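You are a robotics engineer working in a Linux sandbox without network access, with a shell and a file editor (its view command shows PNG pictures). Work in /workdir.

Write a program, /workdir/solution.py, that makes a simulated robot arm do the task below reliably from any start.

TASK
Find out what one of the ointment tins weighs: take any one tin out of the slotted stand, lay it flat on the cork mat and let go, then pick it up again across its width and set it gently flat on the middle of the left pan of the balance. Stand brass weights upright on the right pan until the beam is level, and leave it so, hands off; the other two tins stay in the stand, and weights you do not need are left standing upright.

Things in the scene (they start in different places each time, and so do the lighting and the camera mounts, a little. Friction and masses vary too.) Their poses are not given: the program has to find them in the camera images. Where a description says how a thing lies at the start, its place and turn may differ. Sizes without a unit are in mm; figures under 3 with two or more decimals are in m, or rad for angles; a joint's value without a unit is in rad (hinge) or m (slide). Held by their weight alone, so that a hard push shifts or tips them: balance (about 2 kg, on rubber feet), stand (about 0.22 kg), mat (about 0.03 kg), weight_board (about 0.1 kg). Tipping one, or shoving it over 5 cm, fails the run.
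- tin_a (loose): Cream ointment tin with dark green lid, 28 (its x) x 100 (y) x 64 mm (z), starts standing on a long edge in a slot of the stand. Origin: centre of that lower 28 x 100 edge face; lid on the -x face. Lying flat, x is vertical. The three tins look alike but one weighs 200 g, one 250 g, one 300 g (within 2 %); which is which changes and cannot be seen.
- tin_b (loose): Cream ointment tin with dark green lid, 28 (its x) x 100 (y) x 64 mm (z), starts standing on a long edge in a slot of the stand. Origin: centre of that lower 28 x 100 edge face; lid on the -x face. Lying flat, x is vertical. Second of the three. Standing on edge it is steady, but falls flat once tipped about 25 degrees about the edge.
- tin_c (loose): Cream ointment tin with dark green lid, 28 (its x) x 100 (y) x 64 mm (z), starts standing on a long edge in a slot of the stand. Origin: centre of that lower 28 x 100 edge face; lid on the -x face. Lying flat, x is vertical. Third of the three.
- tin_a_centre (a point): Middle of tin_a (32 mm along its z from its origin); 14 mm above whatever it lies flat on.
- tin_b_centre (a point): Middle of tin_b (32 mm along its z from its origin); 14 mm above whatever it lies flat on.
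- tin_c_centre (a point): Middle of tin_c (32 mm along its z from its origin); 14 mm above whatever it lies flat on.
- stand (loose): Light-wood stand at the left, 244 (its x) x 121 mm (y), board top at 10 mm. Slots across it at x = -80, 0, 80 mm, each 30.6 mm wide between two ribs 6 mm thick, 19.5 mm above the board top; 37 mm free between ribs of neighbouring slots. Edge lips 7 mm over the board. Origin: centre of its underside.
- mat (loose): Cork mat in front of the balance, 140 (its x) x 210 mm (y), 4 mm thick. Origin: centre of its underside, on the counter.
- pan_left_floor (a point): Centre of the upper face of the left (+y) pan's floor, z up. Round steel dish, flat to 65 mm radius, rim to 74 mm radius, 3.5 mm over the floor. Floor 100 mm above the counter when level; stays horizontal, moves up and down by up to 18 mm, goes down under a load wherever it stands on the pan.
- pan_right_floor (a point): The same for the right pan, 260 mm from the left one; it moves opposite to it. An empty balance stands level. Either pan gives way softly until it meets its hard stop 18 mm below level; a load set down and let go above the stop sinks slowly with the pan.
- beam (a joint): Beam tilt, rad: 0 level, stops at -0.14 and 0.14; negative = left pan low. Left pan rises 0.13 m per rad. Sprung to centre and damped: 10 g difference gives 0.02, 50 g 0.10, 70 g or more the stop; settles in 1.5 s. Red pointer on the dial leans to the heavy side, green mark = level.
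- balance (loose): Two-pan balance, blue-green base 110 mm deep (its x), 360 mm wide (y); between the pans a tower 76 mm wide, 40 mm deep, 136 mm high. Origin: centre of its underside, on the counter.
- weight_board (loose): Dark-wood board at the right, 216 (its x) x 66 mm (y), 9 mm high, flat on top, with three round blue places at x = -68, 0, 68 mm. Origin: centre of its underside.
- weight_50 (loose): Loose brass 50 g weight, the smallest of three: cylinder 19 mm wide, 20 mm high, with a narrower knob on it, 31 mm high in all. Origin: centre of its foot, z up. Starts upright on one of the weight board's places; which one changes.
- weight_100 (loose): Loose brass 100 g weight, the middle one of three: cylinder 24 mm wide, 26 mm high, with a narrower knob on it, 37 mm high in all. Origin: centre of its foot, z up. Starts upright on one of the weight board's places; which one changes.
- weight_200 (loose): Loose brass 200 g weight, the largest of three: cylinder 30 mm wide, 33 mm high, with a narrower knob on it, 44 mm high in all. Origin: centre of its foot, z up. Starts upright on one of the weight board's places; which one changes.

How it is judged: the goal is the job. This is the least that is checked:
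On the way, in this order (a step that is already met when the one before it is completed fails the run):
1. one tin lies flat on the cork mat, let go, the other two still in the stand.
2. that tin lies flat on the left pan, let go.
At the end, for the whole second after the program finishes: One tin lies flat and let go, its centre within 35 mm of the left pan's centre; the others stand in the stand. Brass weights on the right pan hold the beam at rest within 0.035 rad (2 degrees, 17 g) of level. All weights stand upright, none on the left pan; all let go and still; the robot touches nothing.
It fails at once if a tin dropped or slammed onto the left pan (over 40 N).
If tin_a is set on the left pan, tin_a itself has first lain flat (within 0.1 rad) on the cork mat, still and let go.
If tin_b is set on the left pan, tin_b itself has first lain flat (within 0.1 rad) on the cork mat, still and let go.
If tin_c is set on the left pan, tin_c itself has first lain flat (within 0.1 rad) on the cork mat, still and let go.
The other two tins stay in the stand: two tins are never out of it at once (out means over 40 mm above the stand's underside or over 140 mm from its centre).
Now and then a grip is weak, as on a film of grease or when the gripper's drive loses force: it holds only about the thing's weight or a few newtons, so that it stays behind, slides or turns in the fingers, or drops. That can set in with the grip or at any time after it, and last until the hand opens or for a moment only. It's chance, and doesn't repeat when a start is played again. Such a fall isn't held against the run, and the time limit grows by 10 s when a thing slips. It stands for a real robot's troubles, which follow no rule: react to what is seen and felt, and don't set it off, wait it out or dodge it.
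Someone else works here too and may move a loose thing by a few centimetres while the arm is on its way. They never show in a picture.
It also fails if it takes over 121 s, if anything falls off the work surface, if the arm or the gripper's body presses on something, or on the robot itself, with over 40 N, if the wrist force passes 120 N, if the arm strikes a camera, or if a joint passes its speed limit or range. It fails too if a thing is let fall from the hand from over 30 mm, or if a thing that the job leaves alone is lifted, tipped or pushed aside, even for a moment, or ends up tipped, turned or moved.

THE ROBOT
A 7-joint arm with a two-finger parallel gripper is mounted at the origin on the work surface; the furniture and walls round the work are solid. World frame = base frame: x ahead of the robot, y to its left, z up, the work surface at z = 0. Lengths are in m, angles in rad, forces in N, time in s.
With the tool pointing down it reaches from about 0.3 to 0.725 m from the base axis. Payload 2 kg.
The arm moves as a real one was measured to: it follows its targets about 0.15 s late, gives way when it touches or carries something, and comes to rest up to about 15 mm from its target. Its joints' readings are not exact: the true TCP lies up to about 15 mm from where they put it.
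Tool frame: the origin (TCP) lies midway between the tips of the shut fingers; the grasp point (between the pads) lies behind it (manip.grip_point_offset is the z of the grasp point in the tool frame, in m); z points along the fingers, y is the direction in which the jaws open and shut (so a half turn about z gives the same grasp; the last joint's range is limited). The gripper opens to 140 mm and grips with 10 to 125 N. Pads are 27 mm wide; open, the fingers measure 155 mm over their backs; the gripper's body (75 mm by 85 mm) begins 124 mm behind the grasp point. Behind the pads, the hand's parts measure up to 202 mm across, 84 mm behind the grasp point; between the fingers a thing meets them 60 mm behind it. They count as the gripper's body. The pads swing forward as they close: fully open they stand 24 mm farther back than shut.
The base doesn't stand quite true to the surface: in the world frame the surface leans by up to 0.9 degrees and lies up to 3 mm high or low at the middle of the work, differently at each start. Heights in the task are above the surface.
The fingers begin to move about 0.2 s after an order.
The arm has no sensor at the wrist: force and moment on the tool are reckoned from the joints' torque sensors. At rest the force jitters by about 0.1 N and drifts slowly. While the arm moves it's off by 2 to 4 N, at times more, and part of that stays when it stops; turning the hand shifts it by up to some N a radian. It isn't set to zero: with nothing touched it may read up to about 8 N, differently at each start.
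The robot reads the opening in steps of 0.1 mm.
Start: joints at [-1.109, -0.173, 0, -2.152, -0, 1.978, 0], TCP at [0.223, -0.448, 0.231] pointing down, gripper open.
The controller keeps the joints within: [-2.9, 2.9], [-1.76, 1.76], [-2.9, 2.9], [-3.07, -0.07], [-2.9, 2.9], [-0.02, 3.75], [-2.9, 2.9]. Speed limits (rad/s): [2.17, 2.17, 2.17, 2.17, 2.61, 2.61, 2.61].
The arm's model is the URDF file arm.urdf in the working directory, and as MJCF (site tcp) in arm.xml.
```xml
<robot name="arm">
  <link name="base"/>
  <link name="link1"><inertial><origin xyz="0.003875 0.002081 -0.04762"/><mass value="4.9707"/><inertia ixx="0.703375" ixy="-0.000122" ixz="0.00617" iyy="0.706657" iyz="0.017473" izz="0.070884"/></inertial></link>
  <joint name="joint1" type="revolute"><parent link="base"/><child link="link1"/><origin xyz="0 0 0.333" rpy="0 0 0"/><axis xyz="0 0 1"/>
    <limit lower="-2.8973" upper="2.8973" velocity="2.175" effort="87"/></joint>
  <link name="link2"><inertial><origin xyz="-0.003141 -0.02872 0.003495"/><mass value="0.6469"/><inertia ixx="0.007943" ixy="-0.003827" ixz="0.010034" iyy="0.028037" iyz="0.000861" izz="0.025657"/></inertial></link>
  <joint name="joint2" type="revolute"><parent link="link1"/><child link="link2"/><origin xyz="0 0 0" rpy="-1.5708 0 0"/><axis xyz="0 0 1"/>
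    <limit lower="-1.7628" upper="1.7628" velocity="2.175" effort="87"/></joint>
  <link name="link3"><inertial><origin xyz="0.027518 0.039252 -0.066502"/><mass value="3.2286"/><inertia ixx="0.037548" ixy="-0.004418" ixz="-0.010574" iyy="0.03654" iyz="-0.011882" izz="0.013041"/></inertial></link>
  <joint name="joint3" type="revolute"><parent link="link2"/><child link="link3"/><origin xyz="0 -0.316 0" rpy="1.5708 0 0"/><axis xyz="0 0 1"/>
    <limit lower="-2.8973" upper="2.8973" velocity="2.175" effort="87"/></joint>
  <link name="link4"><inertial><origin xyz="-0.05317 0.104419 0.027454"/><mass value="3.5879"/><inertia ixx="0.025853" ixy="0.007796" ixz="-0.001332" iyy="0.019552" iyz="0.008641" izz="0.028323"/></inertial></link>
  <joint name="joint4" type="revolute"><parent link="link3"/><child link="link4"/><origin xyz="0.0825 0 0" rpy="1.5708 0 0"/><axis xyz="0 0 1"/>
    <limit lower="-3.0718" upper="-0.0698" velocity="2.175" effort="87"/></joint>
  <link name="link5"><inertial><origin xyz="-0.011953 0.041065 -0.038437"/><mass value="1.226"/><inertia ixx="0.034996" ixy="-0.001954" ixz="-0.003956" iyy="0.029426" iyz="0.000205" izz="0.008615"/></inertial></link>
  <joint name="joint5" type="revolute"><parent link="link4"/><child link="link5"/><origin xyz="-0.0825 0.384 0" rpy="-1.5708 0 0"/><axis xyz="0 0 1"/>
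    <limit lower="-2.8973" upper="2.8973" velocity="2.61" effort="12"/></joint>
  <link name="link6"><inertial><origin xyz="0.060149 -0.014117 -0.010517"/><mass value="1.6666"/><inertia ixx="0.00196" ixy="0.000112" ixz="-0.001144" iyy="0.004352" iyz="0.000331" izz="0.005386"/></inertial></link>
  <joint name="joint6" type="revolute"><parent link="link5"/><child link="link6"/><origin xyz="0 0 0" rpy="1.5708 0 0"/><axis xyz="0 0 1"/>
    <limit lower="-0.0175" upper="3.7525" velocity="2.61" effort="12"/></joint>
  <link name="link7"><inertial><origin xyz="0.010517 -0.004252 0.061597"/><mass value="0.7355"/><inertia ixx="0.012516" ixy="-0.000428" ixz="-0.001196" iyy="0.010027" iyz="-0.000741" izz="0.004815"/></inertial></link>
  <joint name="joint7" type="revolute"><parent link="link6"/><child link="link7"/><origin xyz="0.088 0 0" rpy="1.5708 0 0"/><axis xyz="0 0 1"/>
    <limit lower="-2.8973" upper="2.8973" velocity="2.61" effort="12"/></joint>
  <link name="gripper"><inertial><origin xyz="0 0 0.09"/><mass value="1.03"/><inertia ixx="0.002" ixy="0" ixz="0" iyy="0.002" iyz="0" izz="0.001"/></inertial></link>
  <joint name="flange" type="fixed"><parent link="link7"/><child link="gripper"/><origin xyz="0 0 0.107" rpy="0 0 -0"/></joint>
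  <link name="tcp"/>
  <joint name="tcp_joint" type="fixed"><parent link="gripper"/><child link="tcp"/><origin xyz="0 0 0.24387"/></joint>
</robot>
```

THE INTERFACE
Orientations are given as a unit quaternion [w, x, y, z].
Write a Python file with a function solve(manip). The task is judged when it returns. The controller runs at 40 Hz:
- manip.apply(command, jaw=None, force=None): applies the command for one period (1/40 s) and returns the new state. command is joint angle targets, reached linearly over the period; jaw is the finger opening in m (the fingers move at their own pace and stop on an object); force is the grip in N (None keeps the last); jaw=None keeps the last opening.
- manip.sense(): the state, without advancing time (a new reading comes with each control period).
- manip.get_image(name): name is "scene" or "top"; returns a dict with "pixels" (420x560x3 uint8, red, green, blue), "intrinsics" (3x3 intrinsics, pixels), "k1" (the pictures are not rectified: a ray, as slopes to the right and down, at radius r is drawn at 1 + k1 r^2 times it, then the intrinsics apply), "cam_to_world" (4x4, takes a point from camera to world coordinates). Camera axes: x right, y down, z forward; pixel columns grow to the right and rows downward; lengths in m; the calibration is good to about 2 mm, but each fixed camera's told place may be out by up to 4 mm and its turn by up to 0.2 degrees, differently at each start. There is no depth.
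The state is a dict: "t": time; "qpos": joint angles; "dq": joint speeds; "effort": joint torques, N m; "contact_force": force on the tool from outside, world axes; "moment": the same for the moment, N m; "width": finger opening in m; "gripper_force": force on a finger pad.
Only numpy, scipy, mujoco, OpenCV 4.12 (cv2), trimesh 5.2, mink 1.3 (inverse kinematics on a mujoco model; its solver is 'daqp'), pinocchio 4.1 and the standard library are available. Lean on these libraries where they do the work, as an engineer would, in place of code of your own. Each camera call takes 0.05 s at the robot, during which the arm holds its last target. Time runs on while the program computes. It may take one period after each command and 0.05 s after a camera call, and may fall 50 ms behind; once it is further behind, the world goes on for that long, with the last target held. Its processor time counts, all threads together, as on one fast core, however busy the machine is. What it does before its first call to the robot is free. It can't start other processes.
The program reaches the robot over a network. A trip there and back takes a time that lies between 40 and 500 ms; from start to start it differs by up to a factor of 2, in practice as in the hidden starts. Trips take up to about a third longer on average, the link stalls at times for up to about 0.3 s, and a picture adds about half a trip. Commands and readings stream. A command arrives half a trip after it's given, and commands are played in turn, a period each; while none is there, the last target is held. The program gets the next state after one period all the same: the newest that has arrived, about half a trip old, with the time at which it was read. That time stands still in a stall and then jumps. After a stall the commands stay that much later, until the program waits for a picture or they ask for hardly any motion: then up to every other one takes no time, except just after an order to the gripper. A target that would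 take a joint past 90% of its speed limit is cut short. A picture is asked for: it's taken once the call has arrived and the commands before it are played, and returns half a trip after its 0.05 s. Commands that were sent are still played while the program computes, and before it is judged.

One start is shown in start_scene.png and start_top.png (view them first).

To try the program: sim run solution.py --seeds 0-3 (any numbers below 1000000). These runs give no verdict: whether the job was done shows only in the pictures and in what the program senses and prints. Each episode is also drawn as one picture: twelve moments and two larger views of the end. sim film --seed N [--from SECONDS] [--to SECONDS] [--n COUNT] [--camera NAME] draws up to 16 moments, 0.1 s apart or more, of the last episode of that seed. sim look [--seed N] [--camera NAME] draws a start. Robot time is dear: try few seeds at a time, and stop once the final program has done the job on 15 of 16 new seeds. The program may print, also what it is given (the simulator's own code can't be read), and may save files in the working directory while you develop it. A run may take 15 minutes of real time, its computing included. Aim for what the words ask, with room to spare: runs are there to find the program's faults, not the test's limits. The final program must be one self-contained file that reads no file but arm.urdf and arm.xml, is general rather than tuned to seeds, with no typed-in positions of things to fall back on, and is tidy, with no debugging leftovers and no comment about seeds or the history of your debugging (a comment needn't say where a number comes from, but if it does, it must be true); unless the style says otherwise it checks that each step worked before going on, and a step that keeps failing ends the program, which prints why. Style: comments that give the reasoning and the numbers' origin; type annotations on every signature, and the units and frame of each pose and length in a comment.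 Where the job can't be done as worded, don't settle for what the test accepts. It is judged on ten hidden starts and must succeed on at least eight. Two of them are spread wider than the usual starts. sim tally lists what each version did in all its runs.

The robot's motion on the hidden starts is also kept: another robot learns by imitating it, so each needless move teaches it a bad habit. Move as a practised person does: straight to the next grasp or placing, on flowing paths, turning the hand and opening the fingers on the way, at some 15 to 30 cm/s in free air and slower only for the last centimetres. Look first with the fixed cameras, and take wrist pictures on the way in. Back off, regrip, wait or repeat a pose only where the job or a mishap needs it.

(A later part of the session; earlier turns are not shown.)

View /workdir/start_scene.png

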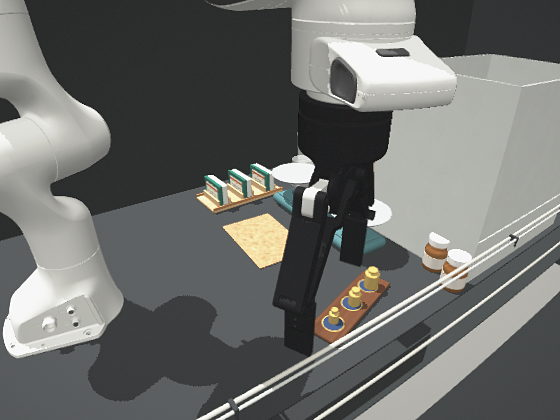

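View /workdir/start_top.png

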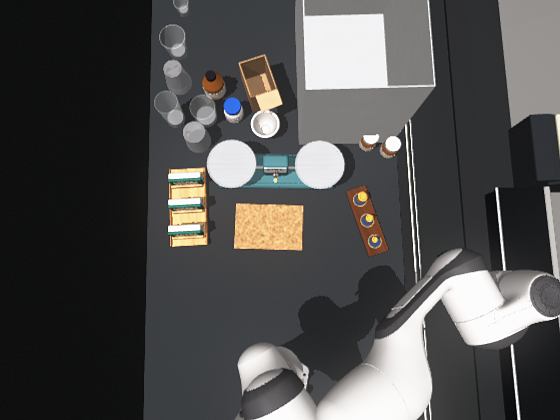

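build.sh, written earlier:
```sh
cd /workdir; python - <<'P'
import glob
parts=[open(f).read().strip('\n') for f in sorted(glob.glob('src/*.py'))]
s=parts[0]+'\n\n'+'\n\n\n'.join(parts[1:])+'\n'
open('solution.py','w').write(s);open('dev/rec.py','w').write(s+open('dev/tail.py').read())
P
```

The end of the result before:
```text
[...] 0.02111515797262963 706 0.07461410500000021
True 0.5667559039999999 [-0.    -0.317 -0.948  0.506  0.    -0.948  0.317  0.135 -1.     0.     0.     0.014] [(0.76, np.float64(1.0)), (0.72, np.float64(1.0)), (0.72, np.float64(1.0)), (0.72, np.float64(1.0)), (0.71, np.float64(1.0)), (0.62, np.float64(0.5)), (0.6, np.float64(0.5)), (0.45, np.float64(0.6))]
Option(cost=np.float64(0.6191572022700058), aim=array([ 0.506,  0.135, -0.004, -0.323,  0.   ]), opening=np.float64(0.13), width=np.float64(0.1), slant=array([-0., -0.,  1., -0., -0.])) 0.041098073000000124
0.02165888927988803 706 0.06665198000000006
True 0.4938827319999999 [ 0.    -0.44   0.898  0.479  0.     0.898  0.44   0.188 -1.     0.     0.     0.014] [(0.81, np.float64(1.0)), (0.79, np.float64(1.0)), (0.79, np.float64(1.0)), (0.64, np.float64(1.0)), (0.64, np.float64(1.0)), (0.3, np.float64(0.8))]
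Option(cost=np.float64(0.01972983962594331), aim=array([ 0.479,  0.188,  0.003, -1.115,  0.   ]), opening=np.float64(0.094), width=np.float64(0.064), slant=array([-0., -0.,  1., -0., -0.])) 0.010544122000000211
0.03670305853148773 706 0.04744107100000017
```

```bash
cd /workdir; PYTHONPATH=dev python - <<'E'
from ed import ed
ed('30_vision.py',"    share: float  # share of the outline that is visible\n","    share: float = 0.0  # share of the outline that is visible in the best picture\n    coverage: float = 0.0  # the same, averaged over the pictures\n",
"covariance, 0.0, 0.0)","covariance, 0.0)","float(score), max(shares))","float(score),\n               max(shares), sum(shares) / len(views))")
ed('50_scene.py',"(0.75 + 0.25 * result.share)","(0.7 + 0.3 * result.coverage)","LEVEL_SPREAD, 0.0, 0.0)","LEVEL_SPREAD, 0.0)")
E
cat >> dev/build.sh <<'E'
mk(){ (cat dev/rec.py; echo "INJECT=$2"; cat dev/inject.py) > dev/$1.py; }
mk injA "[('t',1,.11),('w',1,.10)]"
mk injB "[('t',2,.10),('w',1,.135)]"
E
cat > dev/brief.sh <<'E'
for r in "$@"; do echo == $r; python dev/ev.py data/r_$r.pkl x | grep -vE "track  .*(mat|stand|board|balance) (True|False) d=\[-?[0-3]\.., -?[0-3]\..|sight_hand| look "; done
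E
sh dev/build.sh; sim run dev/injA.py --seeds 6-7;sim run dev/injB.py --seeds 8-9; python dev/sheet.py 6 7 8 9
```

View /workdir/pics/sheet.png

```text
seed 6: ran (54.82 s, 5.64 s of it while the program computed)
  peaks (forces smoothed over 0.04 s; joint_speed as a share of its limit): {'wrist_N': 12.39, 'joint_speed': 0.66}
  printed:
    inject 10.2
    near tin: it slipped out of the fingers
    near tin: it slipped out of the fingers
    inject 42.2
    200 g weight: it slipped out of the fingers
    Stopped: the hand cannot get at the 200 g weight.
    data/r_221076730.pkl
seed 7: ran (56.45 s, 5.42 s of it while the program computed)
  peaks (forces smoothed over 0.04 s; joint_speed as a share of its limit): {'wrist_N': 13.24, 'joint_speed': 0.67}
  printed:
    inject 10.8
    far tin: it slipped out of the fingers
    inject 42.0
    200 g weight: it slipped out of the fingers
    Stopped: there is no clear way for the hand.
    data/r_221069622.pkl
seed 6 drawn, picture: /workdir/pics/film_13_6.png
seed 7 drawn, picture: /workdir/pics/film_13_7.png
2 run
seed 8: ran (67.14 s, 4.78 s of it while the program computed)
  peaks (forces smoothed over 0.04 s; joint_speed as a share of its limit): {'wrist_N': 11.66, 'joint_speed': 0.67}; upsets: ['balance was moved 16 mm at 12.0 s']
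  printed:
    inject 19.3
    near tin: it slipped out of the fingers
    inject 40.3
    200 g weight: it slipped out of the fingers
    The tin weighs 200 g.
    data/r_221186067.pkl
seed 9: ran (32.35 s, 2.67 s of it while the program computed)
  peaks (forces smoothed over 0.04 s; joint_speed as a share of its limit): {'wrist_N': 13.63, 'joint_speed': 0.64}; upsets: ['balance was moved 22 mm at 14.7 s']
  printed:
    inject 19.3
    middle tin: it slipped out of the fingers
    Stopped: there is no clear way for the hand.
    data/r_221144640.pkl
seed 8 drawn, picture: /workdir/pics/film_15_8.png
seed 9 drawn, picture: /workdir/pics/film_15_9.png
2 run
```

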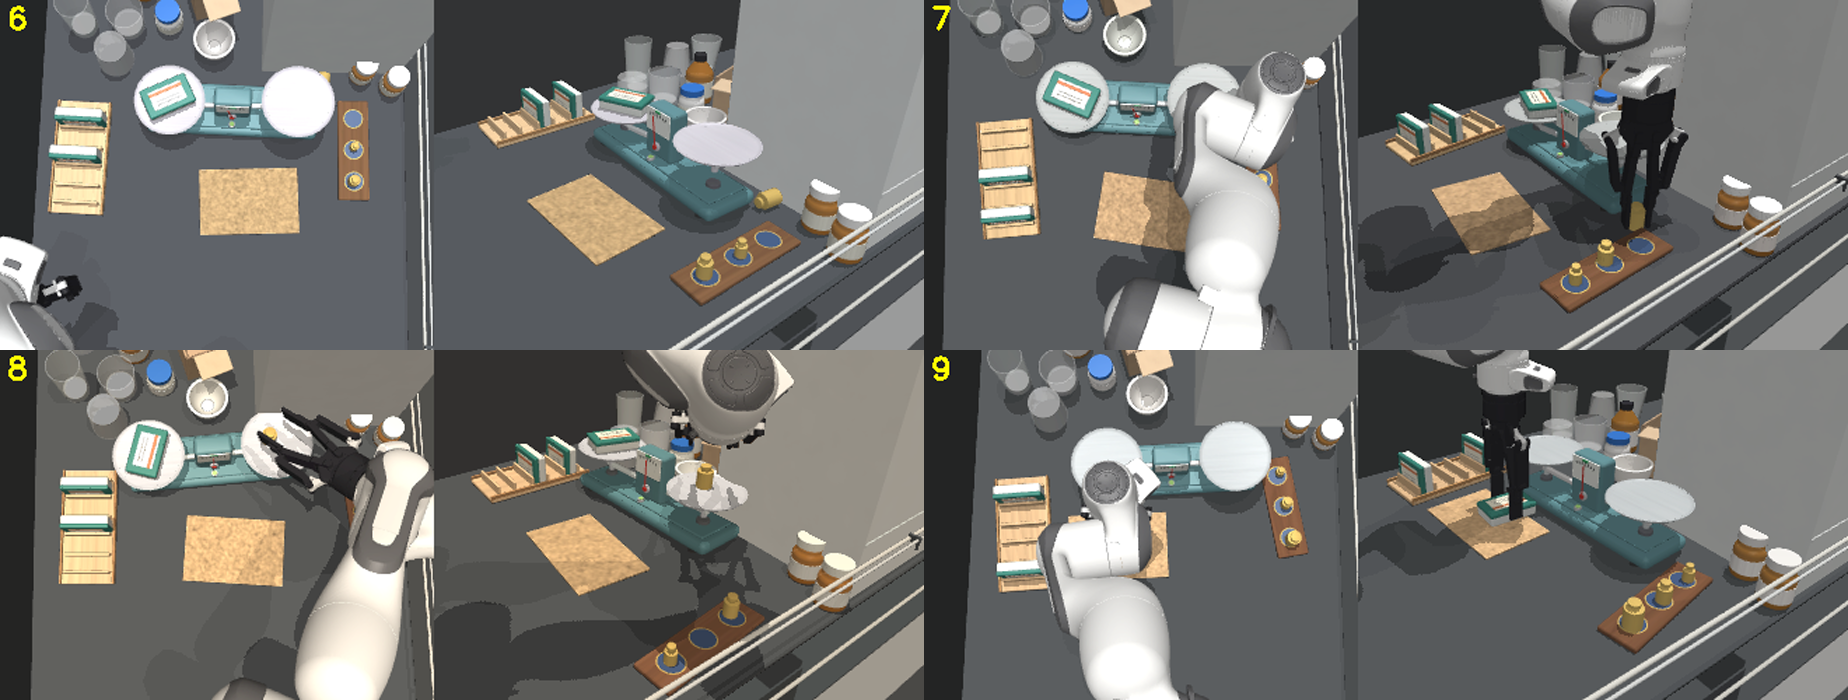

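```bash
cd /workdir; sh dev/brief.sh 221076730 221069622 221186067 221144640
```

```text
== 221076730
  0.0 p1 survey      5915ms  [0.91, 0.91, 0.91, 0.95, 0.95, 0.55, 0.56, 0.39, 0.56, 0.82, 0.82, 0.54]
  0.0 p1 plan_grasp    7ms near tin cost 0.032 [418.8, 304.1, 27.8] yaw -2 tilt 30 
  0.0 p1 plan_grasp   12ms middle tin cost 0.032 [498.7, 307.6, 27.8] yaw -2 tilt 30 
  0.0 p1 plan_grasp    8ms far tin cost 0.032 [578.7, 300.1, 27.8] yaw -2 tilt 30 
  0.0 p1 plan_grasp   11ms near tin cost 0.032 [418.8, 304.1, 27.8] yaw -2 tilt 30 
  6.7 p2 track         8ms near tin True d=[-0.6, -0.7, 0.0] beam 0.002 [0.8]
  6.7 p2 plan_grasp    8ms near tin cost 0.000 [418.4, 305.1, 27.8] yaw -2 tilt 30 
  8.6 p2 await_grip   14ms w=98.4 gf=56.6 err [1.4, 1.8, 0.8, 2.2, -3.0, 1.8] 
  8.6 p2 plan_place  155ms near tin mat cost 0.120 [408.6, -71.0, 13.0] yaw 88 tilt -60 
 12.0 p3 track        35ms near tin False d=[0.0, 0.0, 0.0] beam 0.002 [0.04, 0.17]
 15.2 p5 track       203ms 50 g weight True d=[-0.2, -0.0, 0.0] beam 0.001 [0.8]
 15.2 p5 track         8ms 100 g weight True d=[-0.1, -0.1, 0.0] beam 0.001 [0.75]
 15.2 p5 track        11ms 200 g weight True d=[-0.2, 0.2, 0.0] beam 0.001 [0.73]
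 15.2 p5 find_anywhere 1256ms near tin True [[0.0, -0.424, 0.906, 0.475], [0.0, 0.906, 0.424, 0.182], [-1.0, 0.0, 0.0, 0.014]] [0.6, 0.79, 0.6, 0.79, 0.21, 0.8]
 15.2 p5 plan_grasp   10ms near tin cost 0.047 [475.0, 182.0, 3.4] yaw 115 tilt 0 
 19.3 p6 track         8ms near tin True d=[-0.0, 1.3, 0.0] beam 0.002 [0.83]
 19.3 p6 plan_grasp   11ms near tin cost 0.000 [475.4, 183.5, 3.4] yaw 116 tilt 0 
 21.1 p6 await_grip   13ms w=62.0 gf=53.7 err [-0.7, 0.4, -0.1, 0.6, 2.2, 2.4] 
 21.1 p6 plan_place   13ms near tin mat cost 0.050 [409.2, -56.8, 7.3] yaw 116 tilt 0 
 23.2 p7 track_held   16ms near tin [-1.8, 0.0, -2.0, 0.0, -9.5, 0.0] [0.8]
 23.2 p7 plan_place   11ms near tin mat cost 0.003 [408.1, -55.3, 5.3] yaw 116 tilt 1 
 24.6 p7 open_fingers   6ms err [-0.7, -0.2, 3.2, -0.1, 2.7, -0.3] 
 24.6 p7 plan_grasp   11ms near tin cost 0.000 [409.3, -57.7, 7.4] yaw 116 tilt 0 
 26.0 p8 track         8ms near tin True d=[0.7, 1.4, 0.0] beam 0.000 [0.86]
 26.0 p8 plan_grasp   16ms near tin cost 0.000 [409.9, -56.1, 7.4] yaw 115 tilt 0 
 27.8 p8 await_grip   18ms w=62.0 gf=53.1 err [-1.3, -1.4, 0.1, -0.6, 3.8, 0.5] 
 27.8 p8 plan_place    9ms near tin left pan cost 0.052 [608.3, 110.3, 103.6] yaw 115 tilt 0 
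 29.3 p9 track        11ms near tin True d=[0.9, -0.0, 0.0] beam 0.001 [0.85]
 29.3 p9 plan_grasp    7ms near tin cost 0.000 [411.0, -56.1, 7.4] yaw 115 tilt 0 
 30.8 p10 track         7ms near tin True d=[-0.1, 0.0, 0.0] beam 0.001 [0.85]
 30.8 p10 plan_grasp   15ms near tin cost 0.000 [410.8, -56.1, 7.4] yaw 115 tilt 0 
 32.5 p10 await_grip   10ms w=62.0 gf=53.1 err [-1.4, -0.8, 0.1, -1.2, 4.2, 0.1] 
 32.5 p10 plan_place    4ms near tin left pan cost 0.052 [608.1, 110.9, 103.5] yaw 115 tilt 0 
 35.2 p11 track_held   12ms near tin [-1.5, 0.0, -1.7, 0.0, -13.7, -0.0] [0.62]
 35.2 p11 plan_place   12ms near tin left pan cost 0.004 [606.8, 112.4, 101.8] yaw 115 tilt 1 
 36.6 p11 open_fingers   7ms err [-0.6, 0.6, -0.4, -0.5, 2.8, -0.7] 
 36.6 p11 plan_grasp   23ms 200 g weight cost 0.028 [591.5, -271.3, 15.6] yaw 105 tilt 0 
 39.7 p12 track         4ms 200 g weight True d=[-2.1, -1.0, 0.0] beam -0.136 [0.79]
 39.7 p12 plan_grasp   15ms 200 g weight cost 0.000 [589.3, -272.3, 15.6] yaw 105 tilt 0 
 41.5 p12 await_grip   11ms w=28.4 gf=29.8 err [-1.2, -0.1, -0.8, 1.7, 4.3, -1.9] 
 41.5 p12 plan_place   15ms 200 g weight right pan cost 0.020 [596.9, -172.6, 123.5] yaw 105 tilt 0 
 44.5 p13 track        16ms 200 g weight False d=[0.0, 0.0, 0.0] beam -0.137 [0.0, 0.09]
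 48.4 p15 track        47ms near tin True d=[2.2, 4.6, 0.0] beam -0.136 [0.69, 0.69, 0.69]
 48.4 p15 track        12ms 50 g weight True d=[0.4, 0.9, 0.0] beam -0.136 [0.81]
 48.4 p15 track         7ms 100 g weight True d=[-0.1, 0.7, 0.0] beam -0.136 [0.74]
 48.4 p15 find_anywhere 272ms 200 g weight False [[1.0, 0.0, 0.0, 0.0], [0.0, 1.0, 0.0, 0.0], [0.0, 0.0, 1.0, 0.0]] [0.22, 0.36, 0.21, 0.25, 0.26, 0.21, 0.25, 0.3, 0.0, 0.24, 0.18, 0.28]
 52.7 p17 track        83ms near tin True d=[-0.1, -0.1, 0.0] beam -0.136 [0.68, 0.68, 0.69]
 52.7 p17 track         7ms 50 g weight True d=[0.0, -0.0, 0.0] beam -0.136 [0.8]
 52.7 p17 track        12ms 100 g weight True d=[-0.0, -0.0, 0.0] beam -0.136 [0.74]
 52.7 p17 find_anywhere 411ms 200 g weight True [[0.0, -0.997, 0.082, 0.532], [0.0, 0.082, 0.997, 0.314], [-1.0, 0.0, 0.0, 0.024]] [0.38, 0.23, 0.2, 0.22, 0.3, 0.22, 0.32, 0.29, 0.24, 0.28, 0.29, 0.18]
 52.7 p17 plan_grasp   24ms 200 g weight None 
== 221069622
  0.0 p1 survey      1939ms  [0.91, 0.91, 0.91, 0.93, 0.93, 0.51, 0.56, 0.4, 0.43, 0.88, 0.88, 0.56]
  0.0 p1 plan_grasp   23ms near tin cost 0.085 [372.8, 258.8, 27.8] yaw 4 tilt -30 
  0.0 p1 plan_grasp   20ms middle tin cost 0.085 [452.2, 264.0, 27.8] yaw 4 tilt -30 
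  0.0 p1 plan_grasp    7ms far tin cost 0.035 [540.0, 272.2, 27.8] yaw 4 tilt 30 
  0.0 p1 plan_grasp   12ms far tin cost 0.035 [540.0, 272.2, 27.8] yaw 4 tilt 30 
  7.3 p2 track         8ms far tin True d=[0.1, -0.5, 0.0] beam 0.001 [0.79]
  7.3 p2 plan_grasp    7ms far tin cost 0.000 [539.9, 273.2, 27.8] yaw 4 tilt 30 
  9.3 p2 await_grip   14ms w=98.4 gf=56.4 err [2.1, 0.4, 0.7, -0.5, -3.8, 1.1] 
  9.3 p2 plan_place  179ms far tin mat cost 0.109 [396.1, 29.1, 12.2] yaw -86 tilt -60 
 13.0 p3 track        31ms mat True d=[-23.8, -38.8, -0.0] beam -0.002 [0.09, 0.92, 0.92]
 13.0 p3 track        39ms far tin False d=[0.0, 0.0, 0.0] beam -0.002 [0.12, 0.1]
 17.1 p5 track        28ms 50 g weight True d=[-0.2, 0.2, 0.0] beam 0.001 [0.8]
 17.1 p5 track         7ms 100 g weight True d=[-0.1, -0.1, 0.0] beam 0.001 [0.71]
 17.1 p5 track        11ms 200 g weight True d=[0.1, -0.3, 0.0] beam 0.001 [0.72]
 17.1 p5 find_anywhere 707ms far tin True [[-0.0, -0.404, -0.915, 0.5], [0.0, -0.915, 0.404, 0.136], [-1.0, 0.0, 0.0, 0.014]] [0.71, 0.77, 0.71, 0.62, 0.6, 0.77, 0.18, 0.54, 0.77]
 17.1 p5 plan_grasp   60ms far tin cost 0.558 [502.5, 142.4, 10.4] yaw 66 tilt 45 
 21.7 p6 track        56ms far tin True d=[0.6, 1.8, 0.0] beam -0.000 [0.68, 0.68, 0.68]
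 21.7 p6 plan_grasp   51ms far tin cost 0.467 [503.0, 144.0, 10.4] yaw 67 tilt 45 
 23.8 p6 await_grip   15ms w=62.1 gf=52.3 err [1.3, -0.4, -0.2, -1.5, 0.4, -1.5] 
 23.8 p6 plan_place   15ms far tin mat cost 0.040 [383.8, -17.6, 14.2] yaw 67 tilt 45 
 25.9 p7 track_held    7ms far tin [-1.4, 0.0, 0.6, -0.0, -45.2, -0.0] [0.7]
 25.9 p7 plan_place   24ms far tin mat cost 0.001 [383.8, -17.3, 16.0] yaw 67 tilt 47 
 27.4 p7 open_fingers  12ms err [1.5, -1.3, 2.0, 0.1, -0.7, -1.6] 
 27.4 p7 plan_grasp   11ms far tin cost 0.000 [380.9, -24.1, 7.4] yaw 67 tilt 0 
 29.7 p8 track         7ms far tin True d=[0.1, -4.9, 0.0] beam 0.001 [0.75]
 29.7 p8 plan_grasp    8ms far tin cost 0.001 [381.6, -27.7, 7.4] yaw 66 tilt 0 
 31.6 p8 await_grip   16ms w=61.8 gf=52.6 err [0.3, -0.9, 0.7, -1.6, -1.6, -0.1] 
 31.6 p8 plan_place   12ms far tin left pan cost 0.055 [608.4, 125.7, 104.2] yaw 66 tilt -0 
 34.6 p9 track_held    8ms far tin [1.7, 0.0, -0.1, 0.0, 12.2, -0.0] [0.65]
 34.6 p9 plan_place    3ms far tin left pan cost 0.004 [608.3, 124.1, 104.0] yaw 66 tilt -1 
 36.1 p9 open_fingers  10ms err [0.1, 0.7, 0.1, 2.9, 0.7, 0.3] 
 36.1 p9 plan_grasp   19ms 200 g weight cost 0.003 [507.8, -246.1, 15.6] yaw 60 tilt 0 
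 39.3 p10 track         3ms 200 g weight True d=[-1.5, -1.5, 0.0] beam -0.136 [0.75]
 39.3 p10 plan_grasp   12ms 200 g weight cost 0.000 [506.3, -248.2, 15.6] yaw 60 tilt 0 
 41.2 p10 await_grip   12ms w=28.3 gf=29.9 err [-0.3, -0.3, -0.5, 0.4, 0.3, -1.2] 
 41.2 p10 plan_place   17ms 200 g weight right pan cost 0.039 [581.9, -158.4, 123.8] yaw 90 tilt 0 
 44.5 p11 track        11ms 200 g weight False d=[0.0, 0.0, 0.0] beam -0.137 [0.02]
 48.5 p13 track        48ms far tin True d=[0.4, 1.9, 0.0] beam -0.136 [0.66, 0.66, 0.66]
 48.5 p13 track        16ms 50 g weight True d=[1.1, 1.4, 0.0] beam -0.136 [0.8]
 48.5 p13 track         7ms 100 g weight True d=[0.3, 3.3, 0.0] beam -0.136 [0.74]
 48.5 p13 find_anywhere 299ms 200 g weight True [[1.0, 0.021, 0.0, 0.553], [-0.021, 1.0, 0.0, -0.214], [0.0, 0.0, 1.0, 0.0]] [0.77, 0.24, 0.27, 0.39, 0.2, 0.29, 0.26, 0.25, 0.27, 0.29, 0.29, 0.2]
 48.5 p13 plan_grasp   55ms 200 g weight cost 0.144 [553.0, -212.9, 8.8] yaw -90 tilt -15 
 52.2 p14 track         8ms 200 g weight True d=[-0.3, -0.3, 0.0] beam -0.137 [0.83]
 52.2 p14 plan_grasp   27ms 200 g weight cost 0.047 [552.6, -214.4, 6.6] yaw -120 tilt 0 
 54.7 p14 await_grip   11ms w=28.3 gf=29.8 err [-0.5, -1.6, -0.4, -4.5, 2.9, -4.5] 
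 54.7 p14 plan_place    9ms 200 g weight right pan cost 0.022 [594.8, -110.6, 123.9] yaw -120 tilt 0 
== 221186067
  0.0 p1 survey      5827ms  [0.92, 0.92, 0.92, 0.95, 0.95, 0.47, 0.56, 0.36, 0.35, 0.85, 0.51, 0.85]
  0.0 p1 plan_grasp    8ms near tin cost 0.032 [408.5, 279.3, 27.8] yaw -1 tilt 30 
  0.0 p1 plan_grasp   15ms middle tin cost 0.126 [488.9, 275.7, 27.8] yaw 178 tilt -30 
  0.0 p1 plan_grasp    7ms far tin cost 0.099 [569.0, 276.2, 27.8] yaw -1 tilt 30 
  0.0 p1 plan_grasp    8ms near tin cost 0.032 [408.5, 279.3, 27.8] yaw -1 tilt 30 
  6.5 p2 track        12ms near tin True d=[-0.7, -1.2, 0.0] beam -0.001 [0.77]
  6.5 p2 plan_grasp   12ms near tin cost 0.000 [407.4, 279.9, 27.8] yaw -1 tilt 30 
  8.4 p2 await_grip   12ms w=98.2 gf=56.0 err [1.8, 1.8, 1.4, 1.7, -4.5, 1.4] 
  8.4 p2 plan_place  123ms near tin mat cost 0.113 [418.4, -13.9, 12.6] yaw -91 tilt -60 
 12.3 p3 track_held    8ms near tin [0.2, 0.0, -0.6, -0.0, 81.0, -0.0] [0.92]
 12.3 p3 track        11ms balance True d=[7.2, 12.1, 0.0] beam 0.009 [0.86]
 12.3 p3 plan_place   20ms near tin mat cost 0.007 [417.3, -14.6, 13.6] yaw -91 tilt -64 
 13.9 p3 open_fingers   7ms err [0.6, -1.4, 5.0, 1.2, -2.1, 1.3] 
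 13.9 p3 plan_grasp   23ms near tin cost 0.047 [417.0, -28.4, 7.4] yaw -1 tilt 0 
 16.6 p4 track         8ms near tin True d=[1.1, -2.6, 0.0] beam -0.001 [0.88]
 16.6 p4 plan_grasp   19ms near tin cost 0.000 [418.8, -30.5, 7.4] yaw -1 tilt 0 
 18.5 p4 await_grip   12ms w=61.8 gf=52.9 err [1.0, -0.2, 0.7, -0.9, -3.4, 0.3] 
 18.5 p4 plan_place   10ms near tin left pan cost 0.052 [614.3, 141.5, 103.9] yaw -1 tilt 0 
 21.2 p5 track        39ms near tin False d=[0.0, 0.0, 0.0] beam -0.001 [0.07, 0.06, 0.08]
 24.4 p7 track        11ms 50 g weight True d=[-0.5, 0.3, 0.0] beam -0.002 [0.74]
 24.4 p7 track        27ms 100 g weight True d=[-0.4, 0.2, 0.0] beam -0.002 [0.64, 0.64, 0.19]
 24.4 p7 track         8ms 200 g weight True d=[-0.6, 0.2, 0.0] beam -0.002 [0.72]
 24.4 p7 find_anywhere 1475ms near tin True [[0.0, -0.966, 0.258, 0.481], [0.0, 0.258, 0.966, -0.062], [-1.0, 0.0, 0.0, 0.018]] [0.71, 0.84, 0.23, 0.63, 0.24, 0.47, 0.85]
 24.4 p7 plan_grasp   15ms near tin cost 0.021 [480.6, -62.3, 7.4] yaw -15 tilt 0 
 28.5 p8 track         7ms near tin True d=[-1.1, -0.5, 0.0] beam -0.004 [0.87]
 28.5 p8 plan_grasp   12ms near tin cost 0.000 [480.4, -62.4, 7.4] yaw -15 tilt 0 
 30.2 p8 await_grip   10ms w=61.8 gf=53.4 err [1.0, -1.1, 0.5, -3.3, -3.0, 0.6] 
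 30.2 p8 plan_place    8ms near tin left pan cost 0.049 [614.2, 141.2, 103.3] yaw -15 tilt 0 
 32.9 p9 track_held   12ms near tin [0.9, 0.0, 0.3, -0.0, 4.5, -0.0] [0.65]
 32.9 p9 plan_place    8ms near tin left pan cost 0.001 [613.8, 141.7, 103.9] yaw -15 tilt -0 
 34.4 p9 open_fingers   8ms err [1.1, -0.3, 0.8, -1.1, -2.6, 1.0] 
 34.4 p9 plan_grasp   11ms 200 g weight cost 0.000 [435.0, -320.8, 15.6] yaw -15 tilt 0 
 37.6 p10 track         3ms 200 g weight True d=[-0.6, -0.4, 0.0] beam -0.138 [0.77]
 37.6 p10 plan_grasp   15ms 200 g weight cost 0.000 [434.2, -321.1, 15.6] yaw -15 tilt 0 
 39.5 p10 await_grip   10ms w=28.3 gf=30.0 err [0.4, -0.9, -0.1, -0.6, -1.4, -1.2] 
 39.5 p10 plan_place   18ms 200 g weight right pan cost 0.133 [597.1, -111.4, 124.3] yaw -15 tilt 0 
 42.6 p11 track        11ms 200 g weight False d=[0.0, 0.0, 0.0] beam -0.140 [0.0]
 46.0 p13 track        20ms near tin True d=[3.0, 3.4, 0.0] beam -0.139 [0.71]
 46.0 p13 track        16ms 50 g weight True d=[-0.0, -0.2, 0.0] beam -0.139 [0.76]
 46.0 p13 track        39ms 100 g weight True d=[0.0, -0.1, 0.0] beam -0.139 [0.64, 0.64, 0.24]
 46.0 p13 find_anywhere 388ms 200 g weight True [[0.0, -0.732, 0.681, 0.54], [0.0, 0.681, 0.732, -0.183], [-1.0, 0.0, 0.0, 0.014]] [0.43, 0.42, 0.73, 0.5, 0.73, 0.55, 0.44, 0.5, 0.72, 0.4, 0.73, 0.34]
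 46.0 p13 plan_grasp   31ms 200 g weight cost 0.634 [551.1, -171.2, 3.1] yaw 47 tilt 0 
 49.6 p14 track         8ms 200 g weight True d=[-0.0, 0.2, 0.0] beam -0.140 [0.82]
 49.6 p14 plan_grasp   23ms 200 g weight cost 0.520 [551.3, -171.2, 3.1] yaw 47 tilt 0 
 51.5 p14 await_grip   20ms w=28.2 gf=30.3 err [-0.1, -0.3, -0.3, 1.2, 0.6, 0.0] 
 51.5 p14 plan_place   15ms 200 g weight mat cost 0.038 [437.4, -17.0, 6.8] yaw 47 tilt 0 
 53.6 p15 track_held   28ms 200 g weight [0.3, 0.0, -0.4, 0.0, 3.8, 0.0] [0.55, 0.29, 0.29, 0.04]
 53.6 p15 plan_place   12ms 200 g weight mat cost 0.001 [437.2, -16.8, 6.4] yaw 47 tilt -0 
 55.1 p15 open_fingers   8ms err [0.3, 0.1, 1.0, 1.7, -0.3, -0.4] 
 55.1 p15 plan_grasp   15ms 200 g weight cost 0.000 [434.2, -20.0, 15.2] yaw 47 tilt -30 
 57.0 p16 track        19ms 200 g weight True d=[-0.9, 0.3, 0.0] beam -0.141 [0.55, 0.55, 0.46]
 57.0 p16 plan_grasp   11ms 200 g weight cost 0.001 [433.9, -19.9, 15.2] yaw 44 tilt -30 
 58.8 p16 await_grip   11ms w=28.2 gf=30.8 err [1.2, 0.6, -0.7, 4.0, -2.5, 0.8] 
 58.8 p16 plan_place   13ms 200 g weight right pan cost 0.045 [643.4, -96.7, 131.0] yaw 44 tilt 60 
 62.0 p17 track_held    7ms 200 g weight [-0.6, 0.0, 0.5, -0.0, 12.6, 0.0] [0.81]
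 62.0 p17 plan_place   16ms 200 g weight right pan cost 0.005 [641.9, -98.0, 127.3] yaw 44 tilt 60 
 63.5 p17 open_fingers   8ms err [0.6, -0.5, 2.3, 3.6, -1.0, -1.4] 
 65.5 p18 track         8ms near tin True d=[0.5, -0.1, 0.0] beam -0.009 [0.71]
 65.5 p18 track         3ms 50 g weight True d=[-0.4, -0.6, 0.0] beam -0.009 [0.78]
 65.5 p18 track         4ms 100 g weight True d=[-1.3, -0.5, 0.0] beam -0.009 [0.77]
 65.5 p18 track         3ms 200 g weight True d=[-1.7, -3.1, 0.0] beam -0.009 [0.78]
== 221144640
  0.0 p1 survey      5824ms  [0.89, 0.89, 0.89, 0.95, 0.95, 0.61, 0.57, 0.57, 0.4, 0.79, 0.71, 0.4]
  0.0 p1 plan_grasp   12ms near tin cost 0.085 [367.8, 273.3, 27.8] yaw 4 tilt -30 
  0.0 p1 plan_grasp   12ms middle tin cost 0.035 [454.5, 282.9, 27.8] yaw 5 tilt 30 
  0.0 p1 plan_grasp    7ms far tin cost 0.035 [534.4, 288.9, 27.8] yaw 5 tilt 30 
  0.0 p1 plan_grasp    8ms middle tin cost 0.035 [454.5, 282.9, 27.8] yaw 5 tilt 30 
  6.5 p2 track         7ms middle tin True d=[-0.8, -1.3, 0.0] beam 0.000 [0.84]
  6.5 p2 plan_grasp    7ms middle tin cost 0.000 [453.6, 281.5, 27.8] yaw 5 tilt 30 
  8.5 p2 await_grip   11ms w=98.2 gf=56.8 err [2.1, 0.4, 0.9, 0.3, -4.0, 0.2] 
  8.5 p2 plan_place  113ms middle tin mat cost 0.091 [423.4, 94.2, 12.2] yaw -85 tilt -60 
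 12.3 p3 track_held   11ms middle tin [0.1, 0.0, 0.2, -0.0, 33.3, 0.0] [0.87]
 12.3 p3 plan_place   16ms middle tin mat cost 0.007 [422.0, 91.3, 12.8] yaw -85 tilt -62 
 14.0 p3 open_fingers   8ms err [0.9, -1.6, 3.8, -1.9, -0.5, 1.2] 
 14.0 p3 plan_grasp   12ms middle tin cost 0.047 [423.1, 78.0, 7.4] yaw 5 tilt 0 
 16.8 p4 track        12ms balance True d=[-17.6, -10.0, 0.0] beam 0.002 [0.84]
 16.8 p4 track         7ms middle tin True d=[1.1, -2.5, 0.0] beam 0.002 [0.9]
 16.8 p4 plan_grasp   12ms middle tin cost 0.000 [425.1, 76.4, 7.4] yaw 6 tilt 0 
 18.7 p4 await_grip   14ms w=61.7 gf=53.4 err [1.1, 0.4, 0.8, 0.2, -3.7, 2.5] 
 18.7 p4 plan_place    4ms middle tin left pan cost 0.032 [584.9, 98.9, 104.4] yaw 6 tilt 0 
 22.0 p5 track        39ms middle tin False d=[0.0, 0.0, 0.0] beam 0.001 [0.02, 0.05]
 25.4 p7 track        11ms 50 g weight True d=[-0.6, 0.7, 0.0] beam 0.002 [0.8]
 25.4 p7 track        12ms 100 g weight True d=[-0.6, 0.4, 0.0] beam 0.002 [0.72]
 25.4 p7 track        35ms 200 g weight True d=[-0.5, 0.2, 0.0] beam 0.002 [0.69, 0.69, 0.28]
 25.4 p7 find_anywhere 507ms middle tin True [[0.0, -0.998, 0.057, 0.468], [0.0, 0.057, 0.998, 0.072], [-1.0, 0.0, 0.0, 0.018]] [0.84, 0.67, 0.56, 0.2, 0.84, 0.85]
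 25.4 p7 plan_grasp   11ms middle tin cost 0.015 [468.1, 72.2, 7.4] yaw -3 tilt 0 
 28.9 p8 track         8ms middle tin True d=[-0.3, -0.0, 0.0] beam 0.002 [0.87]
 28.9 p8 plan_grasp   11ms middle tin cost 0.000 [468.3, 72.7, 7.4] yaw -3 tilt 0 
 30.7 p8 await_grip   15ms w=61.8 gf=52.9 err [1.0, 0.0, 0.6, 0.2, -3.3, 2.1] 
 30.7 p8 plan_place   11ms middle tin left pan cost 0.024 [584.2, 98.5, 104.1] yaw -3 tilt 0
```

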